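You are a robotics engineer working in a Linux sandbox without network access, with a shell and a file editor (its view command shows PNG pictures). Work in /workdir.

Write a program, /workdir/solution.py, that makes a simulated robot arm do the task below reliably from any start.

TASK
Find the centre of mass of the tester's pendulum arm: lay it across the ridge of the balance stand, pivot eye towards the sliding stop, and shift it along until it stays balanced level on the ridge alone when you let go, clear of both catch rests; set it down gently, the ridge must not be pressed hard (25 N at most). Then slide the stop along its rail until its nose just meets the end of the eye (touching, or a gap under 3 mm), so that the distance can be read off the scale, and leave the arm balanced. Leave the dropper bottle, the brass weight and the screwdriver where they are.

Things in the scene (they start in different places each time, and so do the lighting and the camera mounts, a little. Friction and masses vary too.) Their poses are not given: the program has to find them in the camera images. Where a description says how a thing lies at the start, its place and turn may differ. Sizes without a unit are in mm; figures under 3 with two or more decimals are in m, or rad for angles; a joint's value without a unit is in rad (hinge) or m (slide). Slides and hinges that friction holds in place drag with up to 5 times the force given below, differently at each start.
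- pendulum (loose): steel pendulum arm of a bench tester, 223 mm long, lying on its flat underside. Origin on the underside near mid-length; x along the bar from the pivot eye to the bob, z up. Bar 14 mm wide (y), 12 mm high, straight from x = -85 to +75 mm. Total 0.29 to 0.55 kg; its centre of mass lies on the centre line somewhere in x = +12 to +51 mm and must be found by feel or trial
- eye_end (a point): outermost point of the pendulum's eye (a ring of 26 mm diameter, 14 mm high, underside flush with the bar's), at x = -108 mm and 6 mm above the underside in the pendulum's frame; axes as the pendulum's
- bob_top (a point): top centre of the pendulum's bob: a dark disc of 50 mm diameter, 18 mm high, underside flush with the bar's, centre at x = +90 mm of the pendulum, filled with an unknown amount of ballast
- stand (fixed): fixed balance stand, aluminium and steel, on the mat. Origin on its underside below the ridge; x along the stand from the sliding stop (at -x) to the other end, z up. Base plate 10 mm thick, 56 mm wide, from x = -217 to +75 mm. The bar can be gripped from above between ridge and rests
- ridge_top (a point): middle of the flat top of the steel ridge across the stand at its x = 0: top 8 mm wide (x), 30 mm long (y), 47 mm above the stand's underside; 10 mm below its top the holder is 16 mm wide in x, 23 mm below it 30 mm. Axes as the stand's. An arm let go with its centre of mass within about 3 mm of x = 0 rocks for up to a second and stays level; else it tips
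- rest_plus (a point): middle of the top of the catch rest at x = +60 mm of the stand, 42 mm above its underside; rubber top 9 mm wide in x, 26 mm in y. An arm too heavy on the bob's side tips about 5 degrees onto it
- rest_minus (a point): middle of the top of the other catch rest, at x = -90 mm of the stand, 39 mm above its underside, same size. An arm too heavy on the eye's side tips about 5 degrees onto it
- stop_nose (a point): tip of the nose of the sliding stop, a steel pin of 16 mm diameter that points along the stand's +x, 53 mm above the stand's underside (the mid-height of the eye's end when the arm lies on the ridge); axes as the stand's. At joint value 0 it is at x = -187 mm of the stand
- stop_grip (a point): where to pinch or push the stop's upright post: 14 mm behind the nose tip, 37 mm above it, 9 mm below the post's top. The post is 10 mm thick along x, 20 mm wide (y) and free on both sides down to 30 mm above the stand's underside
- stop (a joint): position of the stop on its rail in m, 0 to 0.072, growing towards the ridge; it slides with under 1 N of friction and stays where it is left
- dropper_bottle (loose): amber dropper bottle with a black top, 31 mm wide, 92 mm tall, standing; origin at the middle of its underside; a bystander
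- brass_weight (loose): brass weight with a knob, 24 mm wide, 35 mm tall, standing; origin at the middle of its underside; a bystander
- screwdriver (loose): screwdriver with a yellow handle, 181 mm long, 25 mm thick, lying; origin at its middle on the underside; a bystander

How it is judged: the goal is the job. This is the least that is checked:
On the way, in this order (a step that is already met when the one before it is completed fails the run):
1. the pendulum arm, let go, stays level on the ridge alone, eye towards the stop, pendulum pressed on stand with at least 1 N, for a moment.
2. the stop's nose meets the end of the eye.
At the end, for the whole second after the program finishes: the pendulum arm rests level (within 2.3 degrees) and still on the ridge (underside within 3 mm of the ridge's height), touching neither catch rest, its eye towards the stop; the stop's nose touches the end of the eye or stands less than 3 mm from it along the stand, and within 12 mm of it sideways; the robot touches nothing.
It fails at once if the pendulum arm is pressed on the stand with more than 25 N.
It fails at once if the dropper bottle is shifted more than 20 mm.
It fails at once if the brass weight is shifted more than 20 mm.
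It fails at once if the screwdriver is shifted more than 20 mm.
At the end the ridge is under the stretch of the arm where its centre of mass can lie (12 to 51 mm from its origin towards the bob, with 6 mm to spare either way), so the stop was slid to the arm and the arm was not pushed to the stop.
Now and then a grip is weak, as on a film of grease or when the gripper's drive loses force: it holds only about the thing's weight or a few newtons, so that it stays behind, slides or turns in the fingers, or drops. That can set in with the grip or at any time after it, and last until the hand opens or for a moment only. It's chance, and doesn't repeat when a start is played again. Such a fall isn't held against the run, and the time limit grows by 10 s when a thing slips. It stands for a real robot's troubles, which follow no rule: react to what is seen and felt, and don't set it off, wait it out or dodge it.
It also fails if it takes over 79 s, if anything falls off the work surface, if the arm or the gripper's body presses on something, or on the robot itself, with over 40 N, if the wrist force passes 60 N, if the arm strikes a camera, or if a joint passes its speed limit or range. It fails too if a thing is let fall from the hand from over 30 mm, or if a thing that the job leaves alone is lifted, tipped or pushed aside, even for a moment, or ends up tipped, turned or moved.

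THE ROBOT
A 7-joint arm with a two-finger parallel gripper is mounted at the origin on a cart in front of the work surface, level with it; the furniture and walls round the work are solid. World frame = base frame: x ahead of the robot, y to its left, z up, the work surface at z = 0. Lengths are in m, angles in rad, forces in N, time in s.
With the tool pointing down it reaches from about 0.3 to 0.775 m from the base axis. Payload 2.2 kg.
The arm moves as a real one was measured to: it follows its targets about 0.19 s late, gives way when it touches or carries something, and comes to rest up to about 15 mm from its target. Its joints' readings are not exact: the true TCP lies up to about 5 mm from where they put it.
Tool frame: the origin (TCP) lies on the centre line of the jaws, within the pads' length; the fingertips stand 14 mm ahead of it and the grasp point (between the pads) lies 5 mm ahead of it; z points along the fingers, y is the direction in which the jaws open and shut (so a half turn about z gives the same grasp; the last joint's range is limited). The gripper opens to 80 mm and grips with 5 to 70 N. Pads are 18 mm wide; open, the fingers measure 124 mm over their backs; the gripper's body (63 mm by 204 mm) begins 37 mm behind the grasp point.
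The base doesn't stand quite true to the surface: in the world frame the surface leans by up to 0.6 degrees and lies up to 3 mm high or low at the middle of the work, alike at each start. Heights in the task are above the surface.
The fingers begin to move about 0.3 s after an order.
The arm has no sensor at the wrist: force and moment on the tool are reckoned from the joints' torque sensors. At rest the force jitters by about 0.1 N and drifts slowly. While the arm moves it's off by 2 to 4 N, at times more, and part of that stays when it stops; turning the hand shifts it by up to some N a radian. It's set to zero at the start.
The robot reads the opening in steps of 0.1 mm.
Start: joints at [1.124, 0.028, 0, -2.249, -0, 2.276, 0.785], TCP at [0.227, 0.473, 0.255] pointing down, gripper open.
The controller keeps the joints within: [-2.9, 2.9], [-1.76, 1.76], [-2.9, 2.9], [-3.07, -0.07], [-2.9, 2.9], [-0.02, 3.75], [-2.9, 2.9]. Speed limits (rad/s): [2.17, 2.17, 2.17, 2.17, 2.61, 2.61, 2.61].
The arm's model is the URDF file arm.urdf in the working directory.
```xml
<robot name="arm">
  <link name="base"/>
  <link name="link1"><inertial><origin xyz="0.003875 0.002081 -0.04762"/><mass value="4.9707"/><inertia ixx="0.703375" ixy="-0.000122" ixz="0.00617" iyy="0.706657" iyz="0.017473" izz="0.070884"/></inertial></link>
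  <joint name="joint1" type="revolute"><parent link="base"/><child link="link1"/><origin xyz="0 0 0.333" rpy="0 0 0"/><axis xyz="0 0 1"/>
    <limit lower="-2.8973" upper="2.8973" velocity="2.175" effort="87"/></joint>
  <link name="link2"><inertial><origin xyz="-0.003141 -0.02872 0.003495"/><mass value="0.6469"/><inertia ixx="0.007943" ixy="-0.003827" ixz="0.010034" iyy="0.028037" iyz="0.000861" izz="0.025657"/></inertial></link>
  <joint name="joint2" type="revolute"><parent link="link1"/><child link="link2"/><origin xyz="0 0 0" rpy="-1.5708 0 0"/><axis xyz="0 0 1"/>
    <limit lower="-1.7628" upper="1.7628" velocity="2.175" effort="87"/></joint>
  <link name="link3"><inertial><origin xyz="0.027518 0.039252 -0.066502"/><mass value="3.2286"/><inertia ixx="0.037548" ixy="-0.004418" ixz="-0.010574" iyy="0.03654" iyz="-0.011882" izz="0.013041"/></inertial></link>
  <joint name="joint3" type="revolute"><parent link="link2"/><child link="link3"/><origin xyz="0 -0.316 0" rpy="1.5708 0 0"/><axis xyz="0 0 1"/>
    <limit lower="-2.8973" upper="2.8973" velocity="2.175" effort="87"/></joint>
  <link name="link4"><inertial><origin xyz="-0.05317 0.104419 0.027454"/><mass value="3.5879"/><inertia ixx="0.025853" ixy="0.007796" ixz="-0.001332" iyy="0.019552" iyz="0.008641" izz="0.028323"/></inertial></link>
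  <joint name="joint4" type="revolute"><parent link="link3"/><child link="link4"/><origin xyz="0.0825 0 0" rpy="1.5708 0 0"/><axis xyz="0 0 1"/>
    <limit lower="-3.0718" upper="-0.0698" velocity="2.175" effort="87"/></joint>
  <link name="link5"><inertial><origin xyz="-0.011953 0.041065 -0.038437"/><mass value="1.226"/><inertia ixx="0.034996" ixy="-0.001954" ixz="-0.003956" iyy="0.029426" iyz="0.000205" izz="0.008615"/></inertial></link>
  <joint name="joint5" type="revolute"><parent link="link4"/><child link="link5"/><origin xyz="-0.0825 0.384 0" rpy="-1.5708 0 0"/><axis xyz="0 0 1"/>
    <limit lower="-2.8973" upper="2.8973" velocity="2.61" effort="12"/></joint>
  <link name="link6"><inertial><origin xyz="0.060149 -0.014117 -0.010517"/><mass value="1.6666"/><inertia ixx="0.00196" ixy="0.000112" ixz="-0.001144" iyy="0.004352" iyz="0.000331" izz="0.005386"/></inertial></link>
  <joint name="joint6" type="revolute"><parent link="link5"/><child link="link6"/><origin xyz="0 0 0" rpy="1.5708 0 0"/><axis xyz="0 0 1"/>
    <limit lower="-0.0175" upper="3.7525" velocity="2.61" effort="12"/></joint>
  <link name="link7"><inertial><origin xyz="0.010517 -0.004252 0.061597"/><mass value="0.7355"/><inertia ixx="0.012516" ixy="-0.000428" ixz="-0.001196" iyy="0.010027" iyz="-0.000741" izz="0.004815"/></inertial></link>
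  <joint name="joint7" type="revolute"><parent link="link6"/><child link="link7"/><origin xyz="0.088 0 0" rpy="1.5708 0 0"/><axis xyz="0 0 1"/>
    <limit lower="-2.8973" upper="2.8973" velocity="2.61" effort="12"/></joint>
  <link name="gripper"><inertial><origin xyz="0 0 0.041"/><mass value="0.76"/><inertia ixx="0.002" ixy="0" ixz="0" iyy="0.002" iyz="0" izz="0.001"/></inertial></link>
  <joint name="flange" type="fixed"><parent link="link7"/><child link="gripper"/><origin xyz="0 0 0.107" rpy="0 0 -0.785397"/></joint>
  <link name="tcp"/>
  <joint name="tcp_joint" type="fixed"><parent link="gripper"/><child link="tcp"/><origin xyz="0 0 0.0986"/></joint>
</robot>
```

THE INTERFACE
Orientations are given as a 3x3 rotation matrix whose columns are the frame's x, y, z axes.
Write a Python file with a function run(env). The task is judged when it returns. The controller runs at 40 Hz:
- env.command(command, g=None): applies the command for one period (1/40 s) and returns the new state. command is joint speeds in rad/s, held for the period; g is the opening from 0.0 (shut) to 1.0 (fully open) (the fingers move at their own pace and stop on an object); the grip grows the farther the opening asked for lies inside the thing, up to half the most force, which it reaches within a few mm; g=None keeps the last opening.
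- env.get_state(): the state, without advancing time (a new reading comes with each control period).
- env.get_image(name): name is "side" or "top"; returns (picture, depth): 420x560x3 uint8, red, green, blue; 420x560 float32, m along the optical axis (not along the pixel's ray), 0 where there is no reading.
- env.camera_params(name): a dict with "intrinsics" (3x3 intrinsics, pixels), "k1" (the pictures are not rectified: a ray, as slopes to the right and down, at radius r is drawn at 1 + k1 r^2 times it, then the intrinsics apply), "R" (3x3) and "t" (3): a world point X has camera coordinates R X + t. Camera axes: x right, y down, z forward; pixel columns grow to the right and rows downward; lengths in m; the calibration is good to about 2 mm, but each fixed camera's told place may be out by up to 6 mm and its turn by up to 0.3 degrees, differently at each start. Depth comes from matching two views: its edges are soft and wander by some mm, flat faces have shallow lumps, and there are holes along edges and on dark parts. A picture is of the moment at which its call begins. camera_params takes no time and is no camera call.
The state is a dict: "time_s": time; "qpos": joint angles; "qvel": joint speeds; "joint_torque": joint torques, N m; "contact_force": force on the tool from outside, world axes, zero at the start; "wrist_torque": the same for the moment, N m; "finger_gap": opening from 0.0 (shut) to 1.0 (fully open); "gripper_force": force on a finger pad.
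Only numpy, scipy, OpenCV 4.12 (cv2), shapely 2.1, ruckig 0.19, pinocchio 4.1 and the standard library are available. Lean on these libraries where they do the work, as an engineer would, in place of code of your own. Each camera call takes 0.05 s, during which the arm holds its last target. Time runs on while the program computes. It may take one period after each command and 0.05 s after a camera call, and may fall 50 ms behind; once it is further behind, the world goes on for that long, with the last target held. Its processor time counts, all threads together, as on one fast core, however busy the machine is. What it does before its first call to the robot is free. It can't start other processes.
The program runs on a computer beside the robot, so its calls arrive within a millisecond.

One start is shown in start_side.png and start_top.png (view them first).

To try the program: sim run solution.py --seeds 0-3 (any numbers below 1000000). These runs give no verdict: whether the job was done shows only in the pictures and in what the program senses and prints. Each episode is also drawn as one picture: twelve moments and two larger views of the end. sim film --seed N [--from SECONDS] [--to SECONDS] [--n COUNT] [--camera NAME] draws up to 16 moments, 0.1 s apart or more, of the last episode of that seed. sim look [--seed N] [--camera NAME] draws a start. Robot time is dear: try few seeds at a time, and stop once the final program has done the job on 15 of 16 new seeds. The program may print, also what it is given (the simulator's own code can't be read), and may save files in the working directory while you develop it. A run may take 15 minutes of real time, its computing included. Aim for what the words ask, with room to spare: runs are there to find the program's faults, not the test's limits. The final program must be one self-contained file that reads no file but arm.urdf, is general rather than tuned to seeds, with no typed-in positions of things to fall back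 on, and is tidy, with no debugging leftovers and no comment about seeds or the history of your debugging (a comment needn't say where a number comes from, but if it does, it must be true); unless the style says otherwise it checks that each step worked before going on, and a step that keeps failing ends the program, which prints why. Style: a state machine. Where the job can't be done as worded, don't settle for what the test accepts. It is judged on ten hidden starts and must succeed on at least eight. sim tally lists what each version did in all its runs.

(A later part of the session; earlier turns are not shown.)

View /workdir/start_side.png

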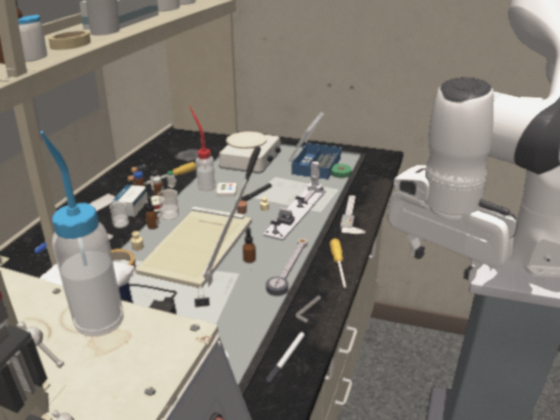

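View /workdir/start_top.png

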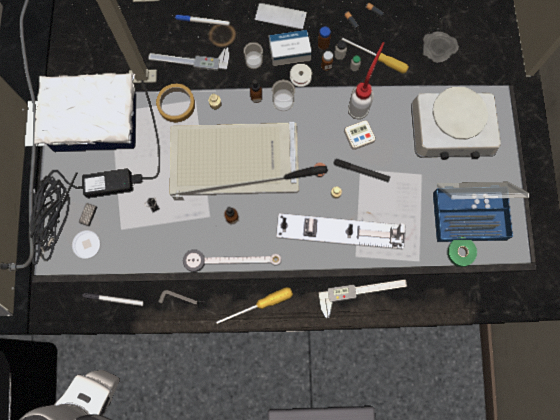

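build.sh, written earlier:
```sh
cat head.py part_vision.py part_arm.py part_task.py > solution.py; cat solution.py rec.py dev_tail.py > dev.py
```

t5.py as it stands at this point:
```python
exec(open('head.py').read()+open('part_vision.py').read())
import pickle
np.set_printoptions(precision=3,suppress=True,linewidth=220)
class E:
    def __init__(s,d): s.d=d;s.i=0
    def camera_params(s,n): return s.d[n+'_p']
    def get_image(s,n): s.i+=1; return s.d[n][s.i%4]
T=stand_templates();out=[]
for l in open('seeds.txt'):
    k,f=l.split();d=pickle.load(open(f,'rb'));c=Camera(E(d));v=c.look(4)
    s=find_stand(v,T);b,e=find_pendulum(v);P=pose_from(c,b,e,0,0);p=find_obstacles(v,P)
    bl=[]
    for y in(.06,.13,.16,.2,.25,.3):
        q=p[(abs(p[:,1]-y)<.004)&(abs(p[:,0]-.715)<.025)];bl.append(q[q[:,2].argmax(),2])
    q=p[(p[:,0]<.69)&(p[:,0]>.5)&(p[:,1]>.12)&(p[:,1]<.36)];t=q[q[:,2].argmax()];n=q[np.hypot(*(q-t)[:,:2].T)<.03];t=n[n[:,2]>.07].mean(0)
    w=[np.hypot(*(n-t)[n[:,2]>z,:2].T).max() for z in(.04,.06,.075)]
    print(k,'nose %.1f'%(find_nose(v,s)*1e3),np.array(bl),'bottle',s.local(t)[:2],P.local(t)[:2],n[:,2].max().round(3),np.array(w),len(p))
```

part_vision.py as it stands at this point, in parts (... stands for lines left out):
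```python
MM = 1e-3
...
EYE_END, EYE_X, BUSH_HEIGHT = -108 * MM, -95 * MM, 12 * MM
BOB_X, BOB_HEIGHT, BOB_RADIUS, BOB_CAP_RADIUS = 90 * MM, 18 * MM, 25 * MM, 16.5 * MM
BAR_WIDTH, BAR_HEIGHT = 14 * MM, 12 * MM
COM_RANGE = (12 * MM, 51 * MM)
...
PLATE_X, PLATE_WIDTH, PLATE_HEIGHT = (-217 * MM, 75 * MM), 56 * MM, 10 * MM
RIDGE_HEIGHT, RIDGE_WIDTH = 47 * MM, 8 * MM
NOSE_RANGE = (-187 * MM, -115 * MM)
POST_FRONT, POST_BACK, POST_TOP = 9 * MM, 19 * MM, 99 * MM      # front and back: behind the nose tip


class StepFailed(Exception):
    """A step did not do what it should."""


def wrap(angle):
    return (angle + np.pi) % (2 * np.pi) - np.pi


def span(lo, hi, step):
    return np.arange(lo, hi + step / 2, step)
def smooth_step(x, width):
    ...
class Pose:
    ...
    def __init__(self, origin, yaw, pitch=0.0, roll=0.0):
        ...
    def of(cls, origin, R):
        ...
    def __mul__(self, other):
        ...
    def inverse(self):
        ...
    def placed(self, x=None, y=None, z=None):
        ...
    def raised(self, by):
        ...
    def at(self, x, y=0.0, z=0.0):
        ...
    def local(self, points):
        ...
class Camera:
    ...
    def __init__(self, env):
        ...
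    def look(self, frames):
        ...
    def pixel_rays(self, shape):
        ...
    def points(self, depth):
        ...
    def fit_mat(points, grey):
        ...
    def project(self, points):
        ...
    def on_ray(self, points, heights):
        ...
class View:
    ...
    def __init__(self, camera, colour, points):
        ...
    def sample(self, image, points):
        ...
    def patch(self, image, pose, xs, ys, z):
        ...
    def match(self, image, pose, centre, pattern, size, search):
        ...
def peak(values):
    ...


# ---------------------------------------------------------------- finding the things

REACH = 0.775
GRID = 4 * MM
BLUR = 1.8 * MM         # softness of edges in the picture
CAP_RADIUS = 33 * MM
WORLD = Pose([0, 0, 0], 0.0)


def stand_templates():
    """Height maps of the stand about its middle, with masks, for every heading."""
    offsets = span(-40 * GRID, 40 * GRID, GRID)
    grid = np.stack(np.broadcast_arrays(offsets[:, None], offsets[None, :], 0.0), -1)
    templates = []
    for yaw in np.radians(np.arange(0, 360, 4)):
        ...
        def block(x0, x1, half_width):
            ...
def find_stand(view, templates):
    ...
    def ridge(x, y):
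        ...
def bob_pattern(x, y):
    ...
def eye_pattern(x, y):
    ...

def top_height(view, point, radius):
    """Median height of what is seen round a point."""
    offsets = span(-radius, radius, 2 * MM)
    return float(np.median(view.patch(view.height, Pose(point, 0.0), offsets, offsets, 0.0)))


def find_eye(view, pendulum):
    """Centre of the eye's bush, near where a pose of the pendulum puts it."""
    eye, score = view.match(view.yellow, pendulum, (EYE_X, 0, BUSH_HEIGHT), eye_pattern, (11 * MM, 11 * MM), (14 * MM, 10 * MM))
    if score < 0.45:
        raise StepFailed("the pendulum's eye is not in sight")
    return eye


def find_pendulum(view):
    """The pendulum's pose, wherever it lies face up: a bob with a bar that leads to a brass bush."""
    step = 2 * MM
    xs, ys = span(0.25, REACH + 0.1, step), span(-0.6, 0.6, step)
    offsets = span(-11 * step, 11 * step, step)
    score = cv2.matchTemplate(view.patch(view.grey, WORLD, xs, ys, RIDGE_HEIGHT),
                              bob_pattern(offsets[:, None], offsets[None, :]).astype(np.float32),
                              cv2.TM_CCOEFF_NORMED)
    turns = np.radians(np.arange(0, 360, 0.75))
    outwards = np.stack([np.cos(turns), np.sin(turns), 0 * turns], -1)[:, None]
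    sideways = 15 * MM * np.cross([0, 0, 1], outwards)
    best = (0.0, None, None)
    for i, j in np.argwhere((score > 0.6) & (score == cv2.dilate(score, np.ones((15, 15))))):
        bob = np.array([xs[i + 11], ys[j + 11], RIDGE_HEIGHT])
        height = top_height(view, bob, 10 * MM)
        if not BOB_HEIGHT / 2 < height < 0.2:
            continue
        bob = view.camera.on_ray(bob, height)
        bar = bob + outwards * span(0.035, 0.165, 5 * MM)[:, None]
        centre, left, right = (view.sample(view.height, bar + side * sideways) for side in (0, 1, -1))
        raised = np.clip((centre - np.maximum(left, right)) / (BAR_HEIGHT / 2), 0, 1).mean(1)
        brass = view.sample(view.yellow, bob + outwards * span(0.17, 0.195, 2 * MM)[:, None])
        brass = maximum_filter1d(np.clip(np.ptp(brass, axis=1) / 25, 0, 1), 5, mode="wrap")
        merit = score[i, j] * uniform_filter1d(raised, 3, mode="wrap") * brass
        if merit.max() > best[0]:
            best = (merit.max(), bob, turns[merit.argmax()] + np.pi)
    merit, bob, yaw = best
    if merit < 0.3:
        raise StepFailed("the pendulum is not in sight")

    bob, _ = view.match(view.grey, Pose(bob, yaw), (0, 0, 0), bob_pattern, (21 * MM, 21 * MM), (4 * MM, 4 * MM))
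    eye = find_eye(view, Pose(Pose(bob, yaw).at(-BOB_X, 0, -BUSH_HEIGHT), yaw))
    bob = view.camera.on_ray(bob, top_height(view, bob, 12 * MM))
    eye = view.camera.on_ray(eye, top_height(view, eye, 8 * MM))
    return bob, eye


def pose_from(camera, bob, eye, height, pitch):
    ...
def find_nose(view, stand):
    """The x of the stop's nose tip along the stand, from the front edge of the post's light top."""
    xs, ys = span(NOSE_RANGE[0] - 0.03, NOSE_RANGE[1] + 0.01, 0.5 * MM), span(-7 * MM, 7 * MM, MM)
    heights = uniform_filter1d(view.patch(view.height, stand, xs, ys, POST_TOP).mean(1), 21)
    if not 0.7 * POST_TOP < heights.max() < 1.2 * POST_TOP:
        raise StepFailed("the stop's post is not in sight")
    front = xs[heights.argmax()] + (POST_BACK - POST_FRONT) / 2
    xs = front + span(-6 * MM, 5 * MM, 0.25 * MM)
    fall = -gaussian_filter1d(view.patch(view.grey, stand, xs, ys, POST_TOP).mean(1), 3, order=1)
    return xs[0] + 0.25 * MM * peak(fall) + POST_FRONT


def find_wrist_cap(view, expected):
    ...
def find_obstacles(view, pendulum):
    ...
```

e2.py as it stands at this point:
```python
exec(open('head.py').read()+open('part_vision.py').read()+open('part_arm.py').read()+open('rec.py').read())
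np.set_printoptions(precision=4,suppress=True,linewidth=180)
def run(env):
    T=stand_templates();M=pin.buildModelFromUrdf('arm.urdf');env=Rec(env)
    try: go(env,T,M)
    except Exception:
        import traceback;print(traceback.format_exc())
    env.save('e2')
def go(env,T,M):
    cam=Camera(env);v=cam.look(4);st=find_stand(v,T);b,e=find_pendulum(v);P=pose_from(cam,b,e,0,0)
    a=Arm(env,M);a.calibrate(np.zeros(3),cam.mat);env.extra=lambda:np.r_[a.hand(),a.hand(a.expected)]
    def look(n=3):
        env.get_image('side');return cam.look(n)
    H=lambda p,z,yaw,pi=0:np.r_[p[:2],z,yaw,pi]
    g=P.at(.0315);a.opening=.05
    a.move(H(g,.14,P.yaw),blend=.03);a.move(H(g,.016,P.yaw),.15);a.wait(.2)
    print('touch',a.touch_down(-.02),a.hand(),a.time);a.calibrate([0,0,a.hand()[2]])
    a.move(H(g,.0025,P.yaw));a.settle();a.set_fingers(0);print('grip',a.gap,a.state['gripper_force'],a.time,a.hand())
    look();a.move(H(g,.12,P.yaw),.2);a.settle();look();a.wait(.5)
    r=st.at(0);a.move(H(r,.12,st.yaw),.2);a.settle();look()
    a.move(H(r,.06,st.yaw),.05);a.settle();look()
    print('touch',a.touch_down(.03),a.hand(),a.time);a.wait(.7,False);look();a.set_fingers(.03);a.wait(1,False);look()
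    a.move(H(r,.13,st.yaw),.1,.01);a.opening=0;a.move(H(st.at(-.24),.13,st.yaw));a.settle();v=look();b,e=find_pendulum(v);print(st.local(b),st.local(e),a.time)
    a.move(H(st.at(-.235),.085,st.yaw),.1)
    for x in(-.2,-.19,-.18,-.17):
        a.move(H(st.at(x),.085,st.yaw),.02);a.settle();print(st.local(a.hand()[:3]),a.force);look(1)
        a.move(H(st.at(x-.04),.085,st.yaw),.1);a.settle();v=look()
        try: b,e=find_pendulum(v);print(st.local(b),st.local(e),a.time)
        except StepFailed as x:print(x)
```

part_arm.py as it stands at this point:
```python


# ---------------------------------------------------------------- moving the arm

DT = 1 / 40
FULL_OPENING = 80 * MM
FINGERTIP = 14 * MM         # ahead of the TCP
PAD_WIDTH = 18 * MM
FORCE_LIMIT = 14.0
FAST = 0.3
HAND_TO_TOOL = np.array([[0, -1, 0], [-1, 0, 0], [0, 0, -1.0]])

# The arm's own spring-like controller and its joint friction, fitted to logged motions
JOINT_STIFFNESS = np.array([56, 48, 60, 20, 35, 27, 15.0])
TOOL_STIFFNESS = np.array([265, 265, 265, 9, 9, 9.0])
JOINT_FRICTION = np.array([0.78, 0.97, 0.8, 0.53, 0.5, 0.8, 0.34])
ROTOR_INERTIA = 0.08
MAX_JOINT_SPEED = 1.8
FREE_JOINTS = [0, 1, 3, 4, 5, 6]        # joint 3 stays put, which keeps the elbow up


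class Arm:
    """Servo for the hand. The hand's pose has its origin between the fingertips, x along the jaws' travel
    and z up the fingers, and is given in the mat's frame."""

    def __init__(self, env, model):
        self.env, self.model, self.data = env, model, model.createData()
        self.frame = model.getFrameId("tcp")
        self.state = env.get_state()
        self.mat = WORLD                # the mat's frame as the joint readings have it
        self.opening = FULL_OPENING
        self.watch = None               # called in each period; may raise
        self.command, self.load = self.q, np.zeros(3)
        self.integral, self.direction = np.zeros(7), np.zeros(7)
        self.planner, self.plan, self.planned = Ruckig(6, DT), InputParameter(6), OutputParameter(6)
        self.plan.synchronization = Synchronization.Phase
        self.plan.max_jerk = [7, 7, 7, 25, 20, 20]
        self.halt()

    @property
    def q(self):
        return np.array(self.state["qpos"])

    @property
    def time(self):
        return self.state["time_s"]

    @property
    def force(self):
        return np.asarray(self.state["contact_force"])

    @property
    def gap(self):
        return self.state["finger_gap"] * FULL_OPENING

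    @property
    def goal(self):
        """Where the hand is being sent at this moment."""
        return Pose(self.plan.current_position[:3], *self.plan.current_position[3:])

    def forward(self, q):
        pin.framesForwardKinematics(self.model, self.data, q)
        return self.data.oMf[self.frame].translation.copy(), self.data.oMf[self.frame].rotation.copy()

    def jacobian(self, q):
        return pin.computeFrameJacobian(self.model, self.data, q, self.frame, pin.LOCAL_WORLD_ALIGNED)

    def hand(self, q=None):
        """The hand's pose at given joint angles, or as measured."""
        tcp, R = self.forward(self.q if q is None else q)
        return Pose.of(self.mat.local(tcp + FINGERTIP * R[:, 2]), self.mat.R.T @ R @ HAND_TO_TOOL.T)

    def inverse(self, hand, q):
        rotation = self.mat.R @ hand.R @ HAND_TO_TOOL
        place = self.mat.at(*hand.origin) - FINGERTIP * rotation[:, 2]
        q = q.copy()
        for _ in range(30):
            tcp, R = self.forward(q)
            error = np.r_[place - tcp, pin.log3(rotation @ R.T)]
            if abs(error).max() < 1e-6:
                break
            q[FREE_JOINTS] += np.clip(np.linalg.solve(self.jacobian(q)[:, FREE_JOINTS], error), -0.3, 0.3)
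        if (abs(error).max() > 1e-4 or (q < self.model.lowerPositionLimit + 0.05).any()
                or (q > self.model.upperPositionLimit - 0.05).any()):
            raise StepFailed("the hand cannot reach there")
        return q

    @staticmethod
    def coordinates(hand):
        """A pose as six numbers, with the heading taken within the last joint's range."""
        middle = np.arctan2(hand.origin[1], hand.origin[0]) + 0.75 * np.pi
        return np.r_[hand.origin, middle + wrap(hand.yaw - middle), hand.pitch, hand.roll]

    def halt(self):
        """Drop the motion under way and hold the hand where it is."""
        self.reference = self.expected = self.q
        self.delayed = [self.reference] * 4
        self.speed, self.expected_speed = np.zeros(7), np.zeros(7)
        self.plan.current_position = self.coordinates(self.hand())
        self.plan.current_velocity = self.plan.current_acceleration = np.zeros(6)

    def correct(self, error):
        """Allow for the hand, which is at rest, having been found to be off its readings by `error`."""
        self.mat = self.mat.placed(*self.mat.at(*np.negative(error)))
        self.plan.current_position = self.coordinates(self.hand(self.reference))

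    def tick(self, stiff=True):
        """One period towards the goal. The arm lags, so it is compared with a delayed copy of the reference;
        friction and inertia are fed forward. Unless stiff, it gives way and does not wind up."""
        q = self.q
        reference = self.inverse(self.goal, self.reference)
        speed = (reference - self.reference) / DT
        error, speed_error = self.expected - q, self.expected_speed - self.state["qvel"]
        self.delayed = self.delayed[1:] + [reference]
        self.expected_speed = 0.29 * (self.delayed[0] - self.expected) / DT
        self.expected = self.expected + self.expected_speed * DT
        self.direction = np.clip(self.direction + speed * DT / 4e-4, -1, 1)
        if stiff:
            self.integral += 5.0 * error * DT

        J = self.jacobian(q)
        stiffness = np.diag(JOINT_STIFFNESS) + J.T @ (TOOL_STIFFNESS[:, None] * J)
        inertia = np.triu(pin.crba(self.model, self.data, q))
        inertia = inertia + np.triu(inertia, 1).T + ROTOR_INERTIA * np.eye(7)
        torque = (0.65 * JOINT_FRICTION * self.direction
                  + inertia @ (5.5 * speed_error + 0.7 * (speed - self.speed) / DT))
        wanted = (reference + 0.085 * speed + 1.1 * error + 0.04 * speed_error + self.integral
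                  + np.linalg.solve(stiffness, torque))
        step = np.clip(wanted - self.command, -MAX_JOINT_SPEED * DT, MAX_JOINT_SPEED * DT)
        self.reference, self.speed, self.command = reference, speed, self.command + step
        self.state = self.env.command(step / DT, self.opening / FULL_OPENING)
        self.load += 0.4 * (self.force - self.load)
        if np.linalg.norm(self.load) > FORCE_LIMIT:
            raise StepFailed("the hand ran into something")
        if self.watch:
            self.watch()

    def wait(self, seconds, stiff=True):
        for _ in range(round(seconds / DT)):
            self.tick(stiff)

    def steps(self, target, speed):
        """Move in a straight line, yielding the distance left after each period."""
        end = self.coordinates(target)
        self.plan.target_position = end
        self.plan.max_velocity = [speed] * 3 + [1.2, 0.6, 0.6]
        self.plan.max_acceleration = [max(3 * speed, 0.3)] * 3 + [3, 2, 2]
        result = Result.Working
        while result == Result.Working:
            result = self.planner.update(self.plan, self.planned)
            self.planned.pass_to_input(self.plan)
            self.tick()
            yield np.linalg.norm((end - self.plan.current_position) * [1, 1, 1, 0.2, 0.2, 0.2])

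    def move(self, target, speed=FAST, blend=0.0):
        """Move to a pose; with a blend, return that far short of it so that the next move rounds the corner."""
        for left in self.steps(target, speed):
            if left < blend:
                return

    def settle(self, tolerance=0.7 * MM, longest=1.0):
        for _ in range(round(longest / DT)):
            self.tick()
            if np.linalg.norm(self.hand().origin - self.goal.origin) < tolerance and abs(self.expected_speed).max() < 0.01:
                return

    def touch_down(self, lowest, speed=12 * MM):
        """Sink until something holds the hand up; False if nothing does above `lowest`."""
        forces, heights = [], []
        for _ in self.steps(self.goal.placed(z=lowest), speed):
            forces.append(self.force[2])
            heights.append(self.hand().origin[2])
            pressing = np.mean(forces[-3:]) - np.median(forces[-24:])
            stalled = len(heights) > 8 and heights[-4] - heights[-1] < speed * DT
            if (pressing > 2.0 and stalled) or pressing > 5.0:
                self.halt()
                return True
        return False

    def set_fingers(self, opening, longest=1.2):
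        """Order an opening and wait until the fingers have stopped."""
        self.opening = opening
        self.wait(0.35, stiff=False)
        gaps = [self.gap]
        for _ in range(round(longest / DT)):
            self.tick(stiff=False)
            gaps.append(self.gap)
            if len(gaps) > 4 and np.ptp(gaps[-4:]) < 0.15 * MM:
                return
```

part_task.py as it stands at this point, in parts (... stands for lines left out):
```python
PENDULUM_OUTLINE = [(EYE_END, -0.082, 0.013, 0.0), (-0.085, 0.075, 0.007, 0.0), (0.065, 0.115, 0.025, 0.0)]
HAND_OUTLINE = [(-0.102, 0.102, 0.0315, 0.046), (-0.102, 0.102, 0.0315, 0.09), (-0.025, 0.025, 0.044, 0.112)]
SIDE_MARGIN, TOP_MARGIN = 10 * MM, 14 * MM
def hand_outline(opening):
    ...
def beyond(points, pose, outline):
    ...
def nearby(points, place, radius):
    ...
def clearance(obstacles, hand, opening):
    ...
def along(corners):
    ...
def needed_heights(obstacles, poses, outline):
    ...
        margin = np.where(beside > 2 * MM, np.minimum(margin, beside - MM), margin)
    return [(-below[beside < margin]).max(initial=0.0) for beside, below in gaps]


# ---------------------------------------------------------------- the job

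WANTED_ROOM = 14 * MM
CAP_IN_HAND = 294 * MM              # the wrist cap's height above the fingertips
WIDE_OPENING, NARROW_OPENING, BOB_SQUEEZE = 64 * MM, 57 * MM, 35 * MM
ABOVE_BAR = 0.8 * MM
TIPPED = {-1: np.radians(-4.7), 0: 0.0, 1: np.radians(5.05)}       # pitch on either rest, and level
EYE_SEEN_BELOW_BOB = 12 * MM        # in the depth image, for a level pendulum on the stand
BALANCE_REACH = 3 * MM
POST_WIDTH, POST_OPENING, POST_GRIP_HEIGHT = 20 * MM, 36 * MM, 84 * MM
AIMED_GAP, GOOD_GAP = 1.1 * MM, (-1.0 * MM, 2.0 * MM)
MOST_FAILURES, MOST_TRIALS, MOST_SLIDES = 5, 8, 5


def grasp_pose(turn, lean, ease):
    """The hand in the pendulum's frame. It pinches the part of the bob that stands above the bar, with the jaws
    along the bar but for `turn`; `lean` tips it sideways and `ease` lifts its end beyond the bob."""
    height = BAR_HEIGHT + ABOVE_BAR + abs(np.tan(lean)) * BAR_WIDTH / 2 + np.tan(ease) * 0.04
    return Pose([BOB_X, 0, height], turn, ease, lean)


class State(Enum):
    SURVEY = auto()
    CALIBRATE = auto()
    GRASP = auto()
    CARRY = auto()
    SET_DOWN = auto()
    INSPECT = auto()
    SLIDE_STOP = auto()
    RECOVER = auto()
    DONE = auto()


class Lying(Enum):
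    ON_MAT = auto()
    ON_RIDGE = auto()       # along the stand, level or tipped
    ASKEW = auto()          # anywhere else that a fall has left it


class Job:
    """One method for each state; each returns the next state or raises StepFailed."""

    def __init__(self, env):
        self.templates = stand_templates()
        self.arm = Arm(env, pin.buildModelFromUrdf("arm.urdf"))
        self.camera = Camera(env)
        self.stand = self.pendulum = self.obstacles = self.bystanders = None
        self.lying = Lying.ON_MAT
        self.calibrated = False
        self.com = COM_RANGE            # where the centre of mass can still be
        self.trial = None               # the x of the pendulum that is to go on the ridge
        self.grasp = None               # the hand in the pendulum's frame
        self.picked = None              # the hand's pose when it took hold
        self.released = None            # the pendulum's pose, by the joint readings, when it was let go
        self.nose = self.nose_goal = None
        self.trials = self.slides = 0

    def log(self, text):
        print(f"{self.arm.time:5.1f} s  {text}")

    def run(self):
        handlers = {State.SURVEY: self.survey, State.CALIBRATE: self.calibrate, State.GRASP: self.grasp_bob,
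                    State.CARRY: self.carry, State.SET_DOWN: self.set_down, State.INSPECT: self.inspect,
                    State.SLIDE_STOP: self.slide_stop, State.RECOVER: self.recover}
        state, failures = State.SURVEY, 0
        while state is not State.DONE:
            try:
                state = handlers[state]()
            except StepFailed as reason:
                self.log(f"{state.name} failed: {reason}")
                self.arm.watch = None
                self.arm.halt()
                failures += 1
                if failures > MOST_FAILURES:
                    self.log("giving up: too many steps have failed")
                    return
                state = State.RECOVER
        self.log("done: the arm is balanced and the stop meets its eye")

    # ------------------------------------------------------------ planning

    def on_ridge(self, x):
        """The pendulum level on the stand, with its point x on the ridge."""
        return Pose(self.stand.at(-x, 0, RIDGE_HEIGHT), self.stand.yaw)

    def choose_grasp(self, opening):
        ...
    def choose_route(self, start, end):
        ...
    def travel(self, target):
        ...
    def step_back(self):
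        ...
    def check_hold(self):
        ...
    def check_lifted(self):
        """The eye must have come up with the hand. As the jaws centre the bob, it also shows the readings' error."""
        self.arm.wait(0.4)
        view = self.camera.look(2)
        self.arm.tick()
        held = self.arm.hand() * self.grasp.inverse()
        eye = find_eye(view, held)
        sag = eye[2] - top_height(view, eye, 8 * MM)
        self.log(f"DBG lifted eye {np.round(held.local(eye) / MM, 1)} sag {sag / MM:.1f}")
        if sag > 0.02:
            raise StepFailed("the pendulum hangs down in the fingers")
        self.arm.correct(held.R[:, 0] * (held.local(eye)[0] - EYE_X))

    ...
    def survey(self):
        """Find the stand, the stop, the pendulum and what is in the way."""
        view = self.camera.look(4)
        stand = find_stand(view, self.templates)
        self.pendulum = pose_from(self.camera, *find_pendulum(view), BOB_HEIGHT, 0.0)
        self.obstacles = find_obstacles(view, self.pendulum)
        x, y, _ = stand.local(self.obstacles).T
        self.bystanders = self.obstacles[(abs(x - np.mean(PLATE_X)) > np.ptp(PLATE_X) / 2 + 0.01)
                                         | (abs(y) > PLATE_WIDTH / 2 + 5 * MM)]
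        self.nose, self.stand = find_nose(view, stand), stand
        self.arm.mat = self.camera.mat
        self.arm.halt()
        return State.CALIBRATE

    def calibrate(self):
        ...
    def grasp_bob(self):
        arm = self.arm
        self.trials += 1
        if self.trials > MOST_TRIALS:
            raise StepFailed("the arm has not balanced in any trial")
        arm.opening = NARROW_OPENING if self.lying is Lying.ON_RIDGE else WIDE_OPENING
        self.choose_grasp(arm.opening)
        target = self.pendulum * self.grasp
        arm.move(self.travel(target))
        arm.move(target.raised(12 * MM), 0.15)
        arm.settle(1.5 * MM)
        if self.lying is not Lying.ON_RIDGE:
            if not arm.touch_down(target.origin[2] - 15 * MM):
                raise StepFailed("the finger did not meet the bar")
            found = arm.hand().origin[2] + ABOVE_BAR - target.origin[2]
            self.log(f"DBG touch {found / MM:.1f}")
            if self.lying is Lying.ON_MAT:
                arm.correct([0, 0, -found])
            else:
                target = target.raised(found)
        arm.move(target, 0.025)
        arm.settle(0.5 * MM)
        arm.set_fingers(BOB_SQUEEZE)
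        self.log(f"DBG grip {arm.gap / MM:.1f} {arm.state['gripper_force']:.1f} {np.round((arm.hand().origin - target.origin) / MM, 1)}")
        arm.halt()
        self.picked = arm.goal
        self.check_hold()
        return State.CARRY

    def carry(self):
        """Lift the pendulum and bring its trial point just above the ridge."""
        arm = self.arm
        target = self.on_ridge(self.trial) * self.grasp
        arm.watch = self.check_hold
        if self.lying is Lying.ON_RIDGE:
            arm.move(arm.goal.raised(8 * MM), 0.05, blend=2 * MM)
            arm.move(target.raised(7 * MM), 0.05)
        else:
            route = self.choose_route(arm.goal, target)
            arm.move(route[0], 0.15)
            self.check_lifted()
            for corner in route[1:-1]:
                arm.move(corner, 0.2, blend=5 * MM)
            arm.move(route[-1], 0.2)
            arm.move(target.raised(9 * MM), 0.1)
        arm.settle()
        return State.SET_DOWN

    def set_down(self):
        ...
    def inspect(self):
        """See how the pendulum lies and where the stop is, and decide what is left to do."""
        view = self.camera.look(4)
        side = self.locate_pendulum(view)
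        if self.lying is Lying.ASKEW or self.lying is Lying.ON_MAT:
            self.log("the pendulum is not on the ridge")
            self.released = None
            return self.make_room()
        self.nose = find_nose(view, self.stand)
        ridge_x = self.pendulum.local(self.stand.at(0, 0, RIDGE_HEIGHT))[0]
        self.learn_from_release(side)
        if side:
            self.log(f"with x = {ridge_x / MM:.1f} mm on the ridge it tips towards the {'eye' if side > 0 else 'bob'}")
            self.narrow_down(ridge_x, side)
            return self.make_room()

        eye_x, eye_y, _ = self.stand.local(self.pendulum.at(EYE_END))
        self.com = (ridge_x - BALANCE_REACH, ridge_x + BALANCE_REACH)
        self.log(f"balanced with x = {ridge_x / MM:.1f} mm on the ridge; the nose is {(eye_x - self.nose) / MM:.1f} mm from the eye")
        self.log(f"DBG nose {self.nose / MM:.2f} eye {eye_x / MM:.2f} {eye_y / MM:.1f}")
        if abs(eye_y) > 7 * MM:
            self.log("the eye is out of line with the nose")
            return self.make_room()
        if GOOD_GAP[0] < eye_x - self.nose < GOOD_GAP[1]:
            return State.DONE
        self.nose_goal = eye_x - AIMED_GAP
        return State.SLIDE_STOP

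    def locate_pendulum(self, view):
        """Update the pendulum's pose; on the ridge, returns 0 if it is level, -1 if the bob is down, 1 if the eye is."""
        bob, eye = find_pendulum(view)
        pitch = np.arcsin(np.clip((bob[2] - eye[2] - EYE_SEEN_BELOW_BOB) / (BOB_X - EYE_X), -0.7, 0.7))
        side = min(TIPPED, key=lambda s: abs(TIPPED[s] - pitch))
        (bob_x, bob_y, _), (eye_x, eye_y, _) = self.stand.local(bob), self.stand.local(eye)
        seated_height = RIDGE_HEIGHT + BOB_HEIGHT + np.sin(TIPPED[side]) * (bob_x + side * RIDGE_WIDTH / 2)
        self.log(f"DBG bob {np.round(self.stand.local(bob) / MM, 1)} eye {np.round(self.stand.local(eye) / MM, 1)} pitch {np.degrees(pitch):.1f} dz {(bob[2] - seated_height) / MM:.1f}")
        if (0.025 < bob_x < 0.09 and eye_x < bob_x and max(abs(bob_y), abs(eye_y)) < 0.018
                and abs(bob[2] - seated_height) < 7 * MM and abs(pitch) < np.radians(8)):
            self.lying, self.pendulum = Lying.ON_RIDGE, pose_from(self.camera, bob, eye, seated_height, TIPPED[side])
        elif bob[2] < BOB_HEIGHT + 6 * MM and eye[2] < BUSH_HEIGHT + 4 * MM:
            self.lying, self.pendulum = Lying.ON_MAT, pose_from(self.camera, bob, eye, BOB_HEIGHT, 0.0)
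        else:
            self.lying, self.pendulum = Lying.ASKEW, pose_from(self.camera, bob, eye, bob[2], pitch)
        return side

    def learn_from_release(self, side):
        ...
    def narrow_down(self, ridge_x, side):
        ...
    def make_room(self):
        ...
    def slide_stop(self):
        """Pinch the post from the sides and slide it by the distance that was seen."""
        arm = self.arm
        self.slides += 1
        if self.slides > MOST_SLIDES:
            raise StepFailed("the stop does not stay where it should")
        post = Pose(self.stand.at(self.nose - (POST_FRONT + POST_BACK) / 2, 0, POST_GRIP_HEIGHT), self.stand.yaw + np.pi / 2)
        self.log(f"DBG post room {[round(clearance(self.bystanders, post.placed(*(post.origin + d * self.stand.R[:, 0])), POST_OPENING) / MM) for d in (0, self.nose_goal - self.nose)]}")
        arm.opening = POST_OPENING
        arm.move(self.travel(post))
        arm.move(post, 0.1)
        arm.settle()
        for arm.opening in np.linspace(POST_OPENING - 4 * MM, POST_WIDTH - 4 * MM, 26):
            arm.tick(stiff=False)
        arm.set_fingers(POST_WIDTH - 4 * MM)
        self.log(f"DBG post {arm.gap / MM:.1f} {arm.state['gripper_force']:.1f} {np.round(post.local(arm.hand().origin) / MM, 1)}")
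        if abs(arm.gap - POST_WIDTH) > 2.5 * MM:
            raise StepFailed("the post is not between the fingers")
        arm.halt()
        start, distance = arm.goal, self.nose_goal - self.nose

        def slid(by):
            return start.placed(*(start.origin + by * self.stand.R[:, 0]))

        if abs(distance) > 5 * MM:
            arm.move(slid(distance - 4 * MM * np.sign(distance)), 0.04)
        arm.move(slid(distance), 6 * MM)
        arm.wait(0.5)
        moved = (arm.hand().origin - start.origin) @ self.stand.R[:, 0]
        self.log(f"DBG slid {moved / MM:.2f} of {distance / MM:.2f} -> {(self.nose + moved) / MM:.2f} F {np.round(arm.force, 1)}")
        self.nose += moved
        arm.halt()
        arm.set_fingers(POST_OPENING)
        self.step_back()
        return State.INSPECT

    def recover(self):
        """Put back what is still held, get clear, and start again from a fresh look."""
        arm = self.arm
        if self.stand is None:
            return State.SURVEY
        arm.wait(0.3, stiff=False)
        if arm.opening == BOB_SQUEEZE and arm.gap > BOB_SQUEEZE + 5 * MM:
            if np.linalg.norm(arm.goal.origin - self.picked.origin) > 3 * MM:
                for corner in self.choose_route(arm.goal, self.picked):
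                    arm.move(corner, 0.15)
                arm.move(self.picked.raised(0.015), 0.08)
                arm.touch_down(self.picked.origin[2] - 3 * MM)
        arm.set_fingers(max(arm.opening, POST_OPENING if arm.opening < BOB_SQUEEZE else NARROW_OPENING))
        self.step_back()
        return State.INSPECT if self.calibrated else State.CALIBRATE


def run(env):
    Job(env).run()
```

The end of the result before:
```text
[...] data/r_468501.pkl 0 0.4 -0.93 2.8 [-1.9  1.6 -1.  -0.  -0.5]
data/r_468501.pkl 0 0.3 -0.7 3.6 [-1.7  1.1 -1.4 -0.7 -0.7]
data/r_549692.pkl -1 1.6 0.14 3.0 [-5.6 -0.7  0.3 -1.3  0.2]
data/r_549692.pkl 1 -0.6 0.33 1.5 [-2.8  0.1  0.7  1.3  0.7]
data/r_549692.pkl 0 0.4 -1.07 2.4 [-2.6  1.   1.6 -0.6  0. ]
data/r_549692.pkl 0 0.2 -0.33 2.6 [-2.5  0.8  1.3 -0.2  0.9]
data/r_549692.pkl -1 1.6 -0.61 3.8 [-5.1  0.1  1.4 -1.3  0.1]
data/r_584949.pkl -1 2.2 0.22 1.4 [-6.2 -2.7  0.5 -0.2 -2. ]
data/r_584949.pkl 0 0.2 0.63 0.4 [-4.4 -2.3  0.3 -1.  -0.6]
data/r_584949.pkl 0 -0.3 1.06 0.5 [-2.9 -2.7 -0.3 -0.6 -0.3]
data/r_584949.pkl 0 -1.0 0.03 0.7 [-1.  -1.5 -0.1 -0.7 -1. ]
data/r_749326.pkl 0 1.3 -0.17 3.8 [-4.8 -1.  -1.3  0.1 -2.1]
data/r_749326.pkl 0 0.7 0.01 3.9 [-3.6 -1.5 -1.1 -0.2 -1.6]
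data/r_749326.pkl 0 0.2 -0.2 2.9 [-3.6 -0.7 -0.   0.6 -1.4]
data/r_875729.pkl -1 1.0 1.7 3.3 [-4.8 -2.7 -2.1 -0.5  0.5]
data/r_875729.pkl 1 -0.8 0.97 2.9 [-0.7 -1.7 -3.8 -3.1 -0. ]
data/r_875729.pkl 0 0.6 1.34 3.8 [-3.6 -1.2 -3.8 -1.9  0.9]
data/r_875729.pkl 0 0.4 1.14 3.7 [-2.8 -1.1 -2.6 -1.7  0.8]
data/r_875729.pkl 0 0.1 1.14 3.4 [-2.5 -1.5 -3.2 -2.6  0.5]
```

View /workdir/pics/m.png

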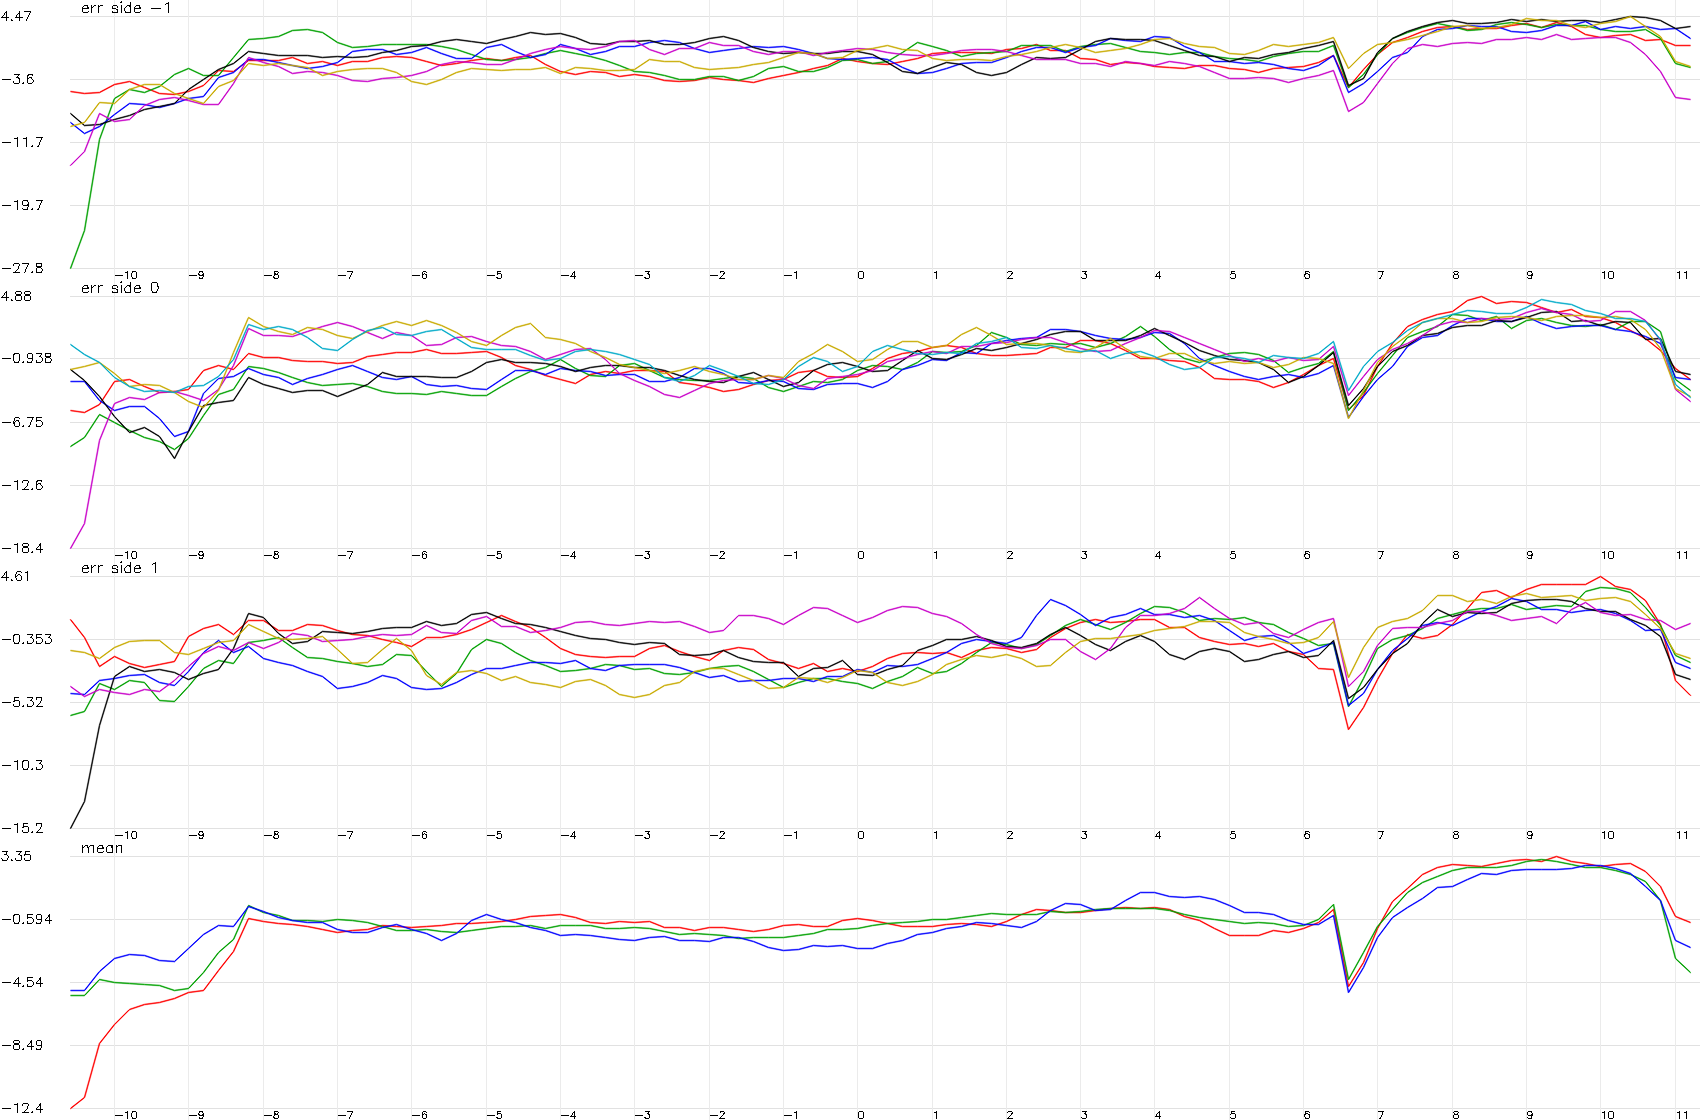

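```bash
cd /workdir; python - <<'E'
s=open('part_vision.py').read()
s=s.replace('''def find_eye(view''','''def bar_height(view, pendulum):
    """Height of the bar's top near the eye, at BAR_PROBE_X. Depth edges wander, so the bar's crest is followed."""
    xs = BAR_PROBE_X + span(-0.025, 0.025, 2 * MM)
    across = view.patch(view.height, pendulum, xs, span(-0.01, 0.01, MM), BAR_HEIGHT)
    return float(cv2.blur(across, (3, 3)).max(1).mean())


def find_eye(view''')
s=s.replace('''    """The pendulum's pose, wherever it lies face up: a bob with a bar that leads to a brass bush."""''','''    """Bob top, eye and pitch of the pendulum, wherever it lies face up: a bob with a bar that leads to a brass bush."""''')
s=s.replace('''    eye = view.camera.on_ray(eye, top_height(view, eye, 8 * MM))
    return bob, eye
''','''    pitch = 0.0
    for _ in range(2):
        rise = bob[2] - bar_height(view, pose_from(view.camera, bob, eye, bob[2], pitch)) - BOB_SEEN_ABOVE_BAR
        pitch = np.arcsin(np.clip(rise / (BOB_X - BAR_PROBE_X), -0.7, 0.7))
    return bob, eye, pitch
''').replace("CAP_RADIUS = 33 * MM\n","CAP_RADIUS = 33 * MM\nBAR_PROBE_X = -65 * MM\nBOB_SEEN_ABOVE_BAR = 9 * MM     # in the depth image, which flattens the narrow bar\n")
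s=s.replace("span(-6 * MM, 5 * MM, 0.25 * MM)","span(-8 * MM, 7 * MM, 0.25 * MM)")
s=s.replace('''def wrap(angle)''','''class Hopeless(Exception):
    """Trying again would not help."""


def wrap(angle)''')
open('part_vision.py','w').write(s)

s=open('part_arm.py').read()
s=s.replace('''        reference = self.inverse(self.goal, self.reference)
''','''        reference = self.inverse(self.goal, self.reference)
        if reference is None:
            self.halt()
            raise StepFailed("the hand cannot reach there")
''').replace('''        if (abs(error).max() > 1e-4 or (q < self.model.lowerPositionLimit + 0.05).any()
                or (q > self.model.upperPositionLimit - 0.05).any()):
            raise StepFailed("the hand cannot reach there")
        return q
''','''        in_range = (q > self.model.lowerPositionLimit + 0.08) & (q < self.model.upperPositionLimit - 0.08)
        return q if abs(error).max() < 1e-4 and in_range.all() else None
''').replace('''    def inverse(self, hand, q):
''','''    def inverse(self, hand, q):
        """Joint angles near q for a hand pose, or None."""
''').replace('''        if np.linalg.norm(self.load) > FORCE_LIMIT:
''','''        load = np.linalg.norm(self.load)
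        if load < FORCE_LIMIT / 2:
            self.allowed_load = FORCE_LIMIT
        if load > self.allowed_load:
            self.allowed_load = load + FORCE_LIMIT / 2      # room to come to rest and back off
            self.halt()
''').replace("self.command, self.load = self.q, np.zeros(3)","self.command = self.q\n        self.load, self.allowed_load = np.zeros(3), FORCE_LIMIT")
s=s.replace('''    def settle(self''','''    def brake(self):
        """Bring the motion under way to a smooth stop."""
        speed, hardest = np.array(self.plan.current_velocity), np.array(self.plan.max_acceleration)
        stop = self.plan.current_position + speed * (abs(speed) / (2 * hardest) + 0.1)
        self.move(Pose(stop[:3], *stop[3:]))

    def settle(self''').replace("        self.plan.max_jerk =","        self.plan.max_acceleration = np.ones(6)\n        self.plan.max_jerk =")
open('part_arm.py','w').write(s)

s=open('part_task.py').read()
s=s.replace("CAP_IN_HAND = 294 * MM ","CAP_IN_HAND = 297 * MM ").replace("EYE_SEEN_BELOW_BOB = 12 * MM        # in the depth image, for a level pendulum on the stand\n","")
s=s.replace("AIMED_GAP, GOOD_GAP = 1.1 * MM, (-1.0 * MM, 2.0 * MM)","AIMED_GAP, LARGEST_GAP = 1.0 * MM, 1.8 * MM\nLOST_MOTION = 0.4 * MM              # by which the stop moves less than the joint readings say")
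s=s.replace("GOOD_GAP[0] < eye_x - self.nose < GOOD_GAP[1]","abs(eye_x - self.nose) < LARGEST_GAP")
s=s.replace("        start, distance = arm.goal, self.nose_goal - self.nose\n","        start, distance = arm.goal, self.nose_goal - self.nose\n        distance += np.sign(distance) * LOST_MOTION\n")
a=s.index("        while state is not State.DONE:");b=s.index("    # ------------------------------------------------------------ planning")
s=s[:a]+'''        while state is not State.DONE:
            try:
                state = handlers[state]()
            except StepFailed as reason:
                self.log(f"{state.name} failed: {reason}")
                self.arm.watch = None
                failures += 1
                if failures > MOST_FAILURES:
                    raise Hopeless("too many steps have failed") from reason
                state = State.RECOVER
        self.log("done: the arm is balanced and the stop meets its eye")

'''+s[b:]
s=s.replace('raise StepFailed("the arm has not balanced in any trial")','raise Hopeless("the arm has not balanced in any trial")').replace('raise StepFailed("the stop does not stay','raise Hopeless("the stop does not stay')
s=s.replace('''    Job(env).run()
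''','''    job = Job(env)
    try:
        job.run()
    except Hopeless as reason:
        job.log(f"giving up: {reason}")
''')
s=s.replace("pose_from(self.camera, *find_pendulum(view), BOB_HEIGHT, 0.0)","pose_from(self.camera, *find_pendulum(view)[:2], BOB_HEIGHT, 0.0)")
s=s.replace('''        bob, eye = find_pendulum(view)
        pitch = np.arcsin(np.clip((bob[2] - eye[2] - EYE_SEEN_BELOW_BOB) / (BOB_X - EYE_X), -0.7, 0.7))
''','''        bob, eye, pitch = find_pendulum(view)
''').replace("(bob_x, bob_y, _), (eye_x, eye_y, _) = self.stand.local(bob), self.stand.local(eye)","eye = self.camera.on_ray(eye, bob[2] - np.sin(pitch) * (BOB_X - EYE_X) + BUSH_HEIGHT - BOB_HEIGHT)\n        (bob_x, bob_y, _), (eye_x, eye_y, _) = self.stand.local(bob), self.stand.local(eye)")
s=s.replace("elif bob[2] < BOB_HEIGHT + 6 * MM and eye[2] < BUSH_HEIGHT + 4 * MM:","elif bob[2] < BOB_HEIGHT + 6 * MM and abs(pitch) < np.radians(2):")
s=s.replace("        sag = eye[2] - top_height(view, eye, 8 * MM)\n","        sag = held.at(BAR_PROBE_X, 0, BAR_HEIGHT)[2] - bar_height(view, held)\n").replace("if sag > 0.02:","if sag > 0.012:")
s=s.replace('''        self.check_hold()
        return State.CARRY''','''        self.check_hold()
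        if arm.state["gripper_force"] < FIRM_GRIP:
            raise StepFailed("the grip is weak")
        return State.CARRY''').replace("ABOVE_BAR = 0.8 * MM","FIRM_GRIP = 25.0\nABOVE_BAR = 0.8 * MM")
s=s.replace('''            route = self.choose_route(arm.goal, target)
            arm.move(route[0], 0.15)
''','''            level = Pose(self.picked.origin, self.pendulum.yaw) * self.grasp.placed(0, 0, 0)
            route = self.choose_route(level, target)
            arm.move(arm.goal.placed(z=route[0].origin[2]), 0.15, blend=5 * MM)
            arm.move(route[0], 0.15)
''')
s=s.replace("        arm.wait(0.3, stiff=False)\n        if arm.opening","        arm.brake()\n        arm.wait(0.3, stiff=False)\n        if arm.opening")
open('part_task.py','w').write(s)
s=open('t9.py').read()
s=s[:s.index("        b,ey=")]+'''        b,ey,pi=find_pendulum(v)
        if .03<st.local(b)[0]<.09:
            side=min(TIPPED,key=lambda s:abs(TIPPED[s]-pi));D.append((side,np.degrees(pi-TIPPED[side])))
        else:print('off',np.degrees(pi))
D=np.array(D)
for s in(-1,0,1):print(s,D[D[:,0]==s,1])
'''
open('t9.py','w').write(s)
E
sh build.sh; python t9.py
cat > t10.py <<'E'
exec(open('t7.py').read().split("for l in")[0])
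print(np.array([np.degrees(find_pendulum(Camera(E(pickle.load(open(l.split()[1],'rb')))).look(4))[2]) for l in open('seeds.txt')]).round(1))
E
python t10.py
```

```text
off -0.22030217212006092
-1 [-0.  -0.7 -0.1 -0.1 -0.2  0.6]
0 [ 0.   0.5  0.3  0.5 -0.7 -0.9 -0.6 -1.1 -0.8 -0.8 -0.5 -1.1  0.2  0.4 -0.3  0.5  0.3  0.2]
1 [-0.6 -0.1  0.1 -0.9 -1.  -0. ]
[-1.1 -0.9  0.5 -0.6 -0.9 -1.  -2.1 -0.7  0.4 -0.4  0.5 -0.2 -0.6 -0.2 -0.8 -1.1 -0.4 -0.1 -0.1 -0.7 -0.5 -0.8 -0.1 -0.4 -1.3 -0.9  0.1 -0. ]
```

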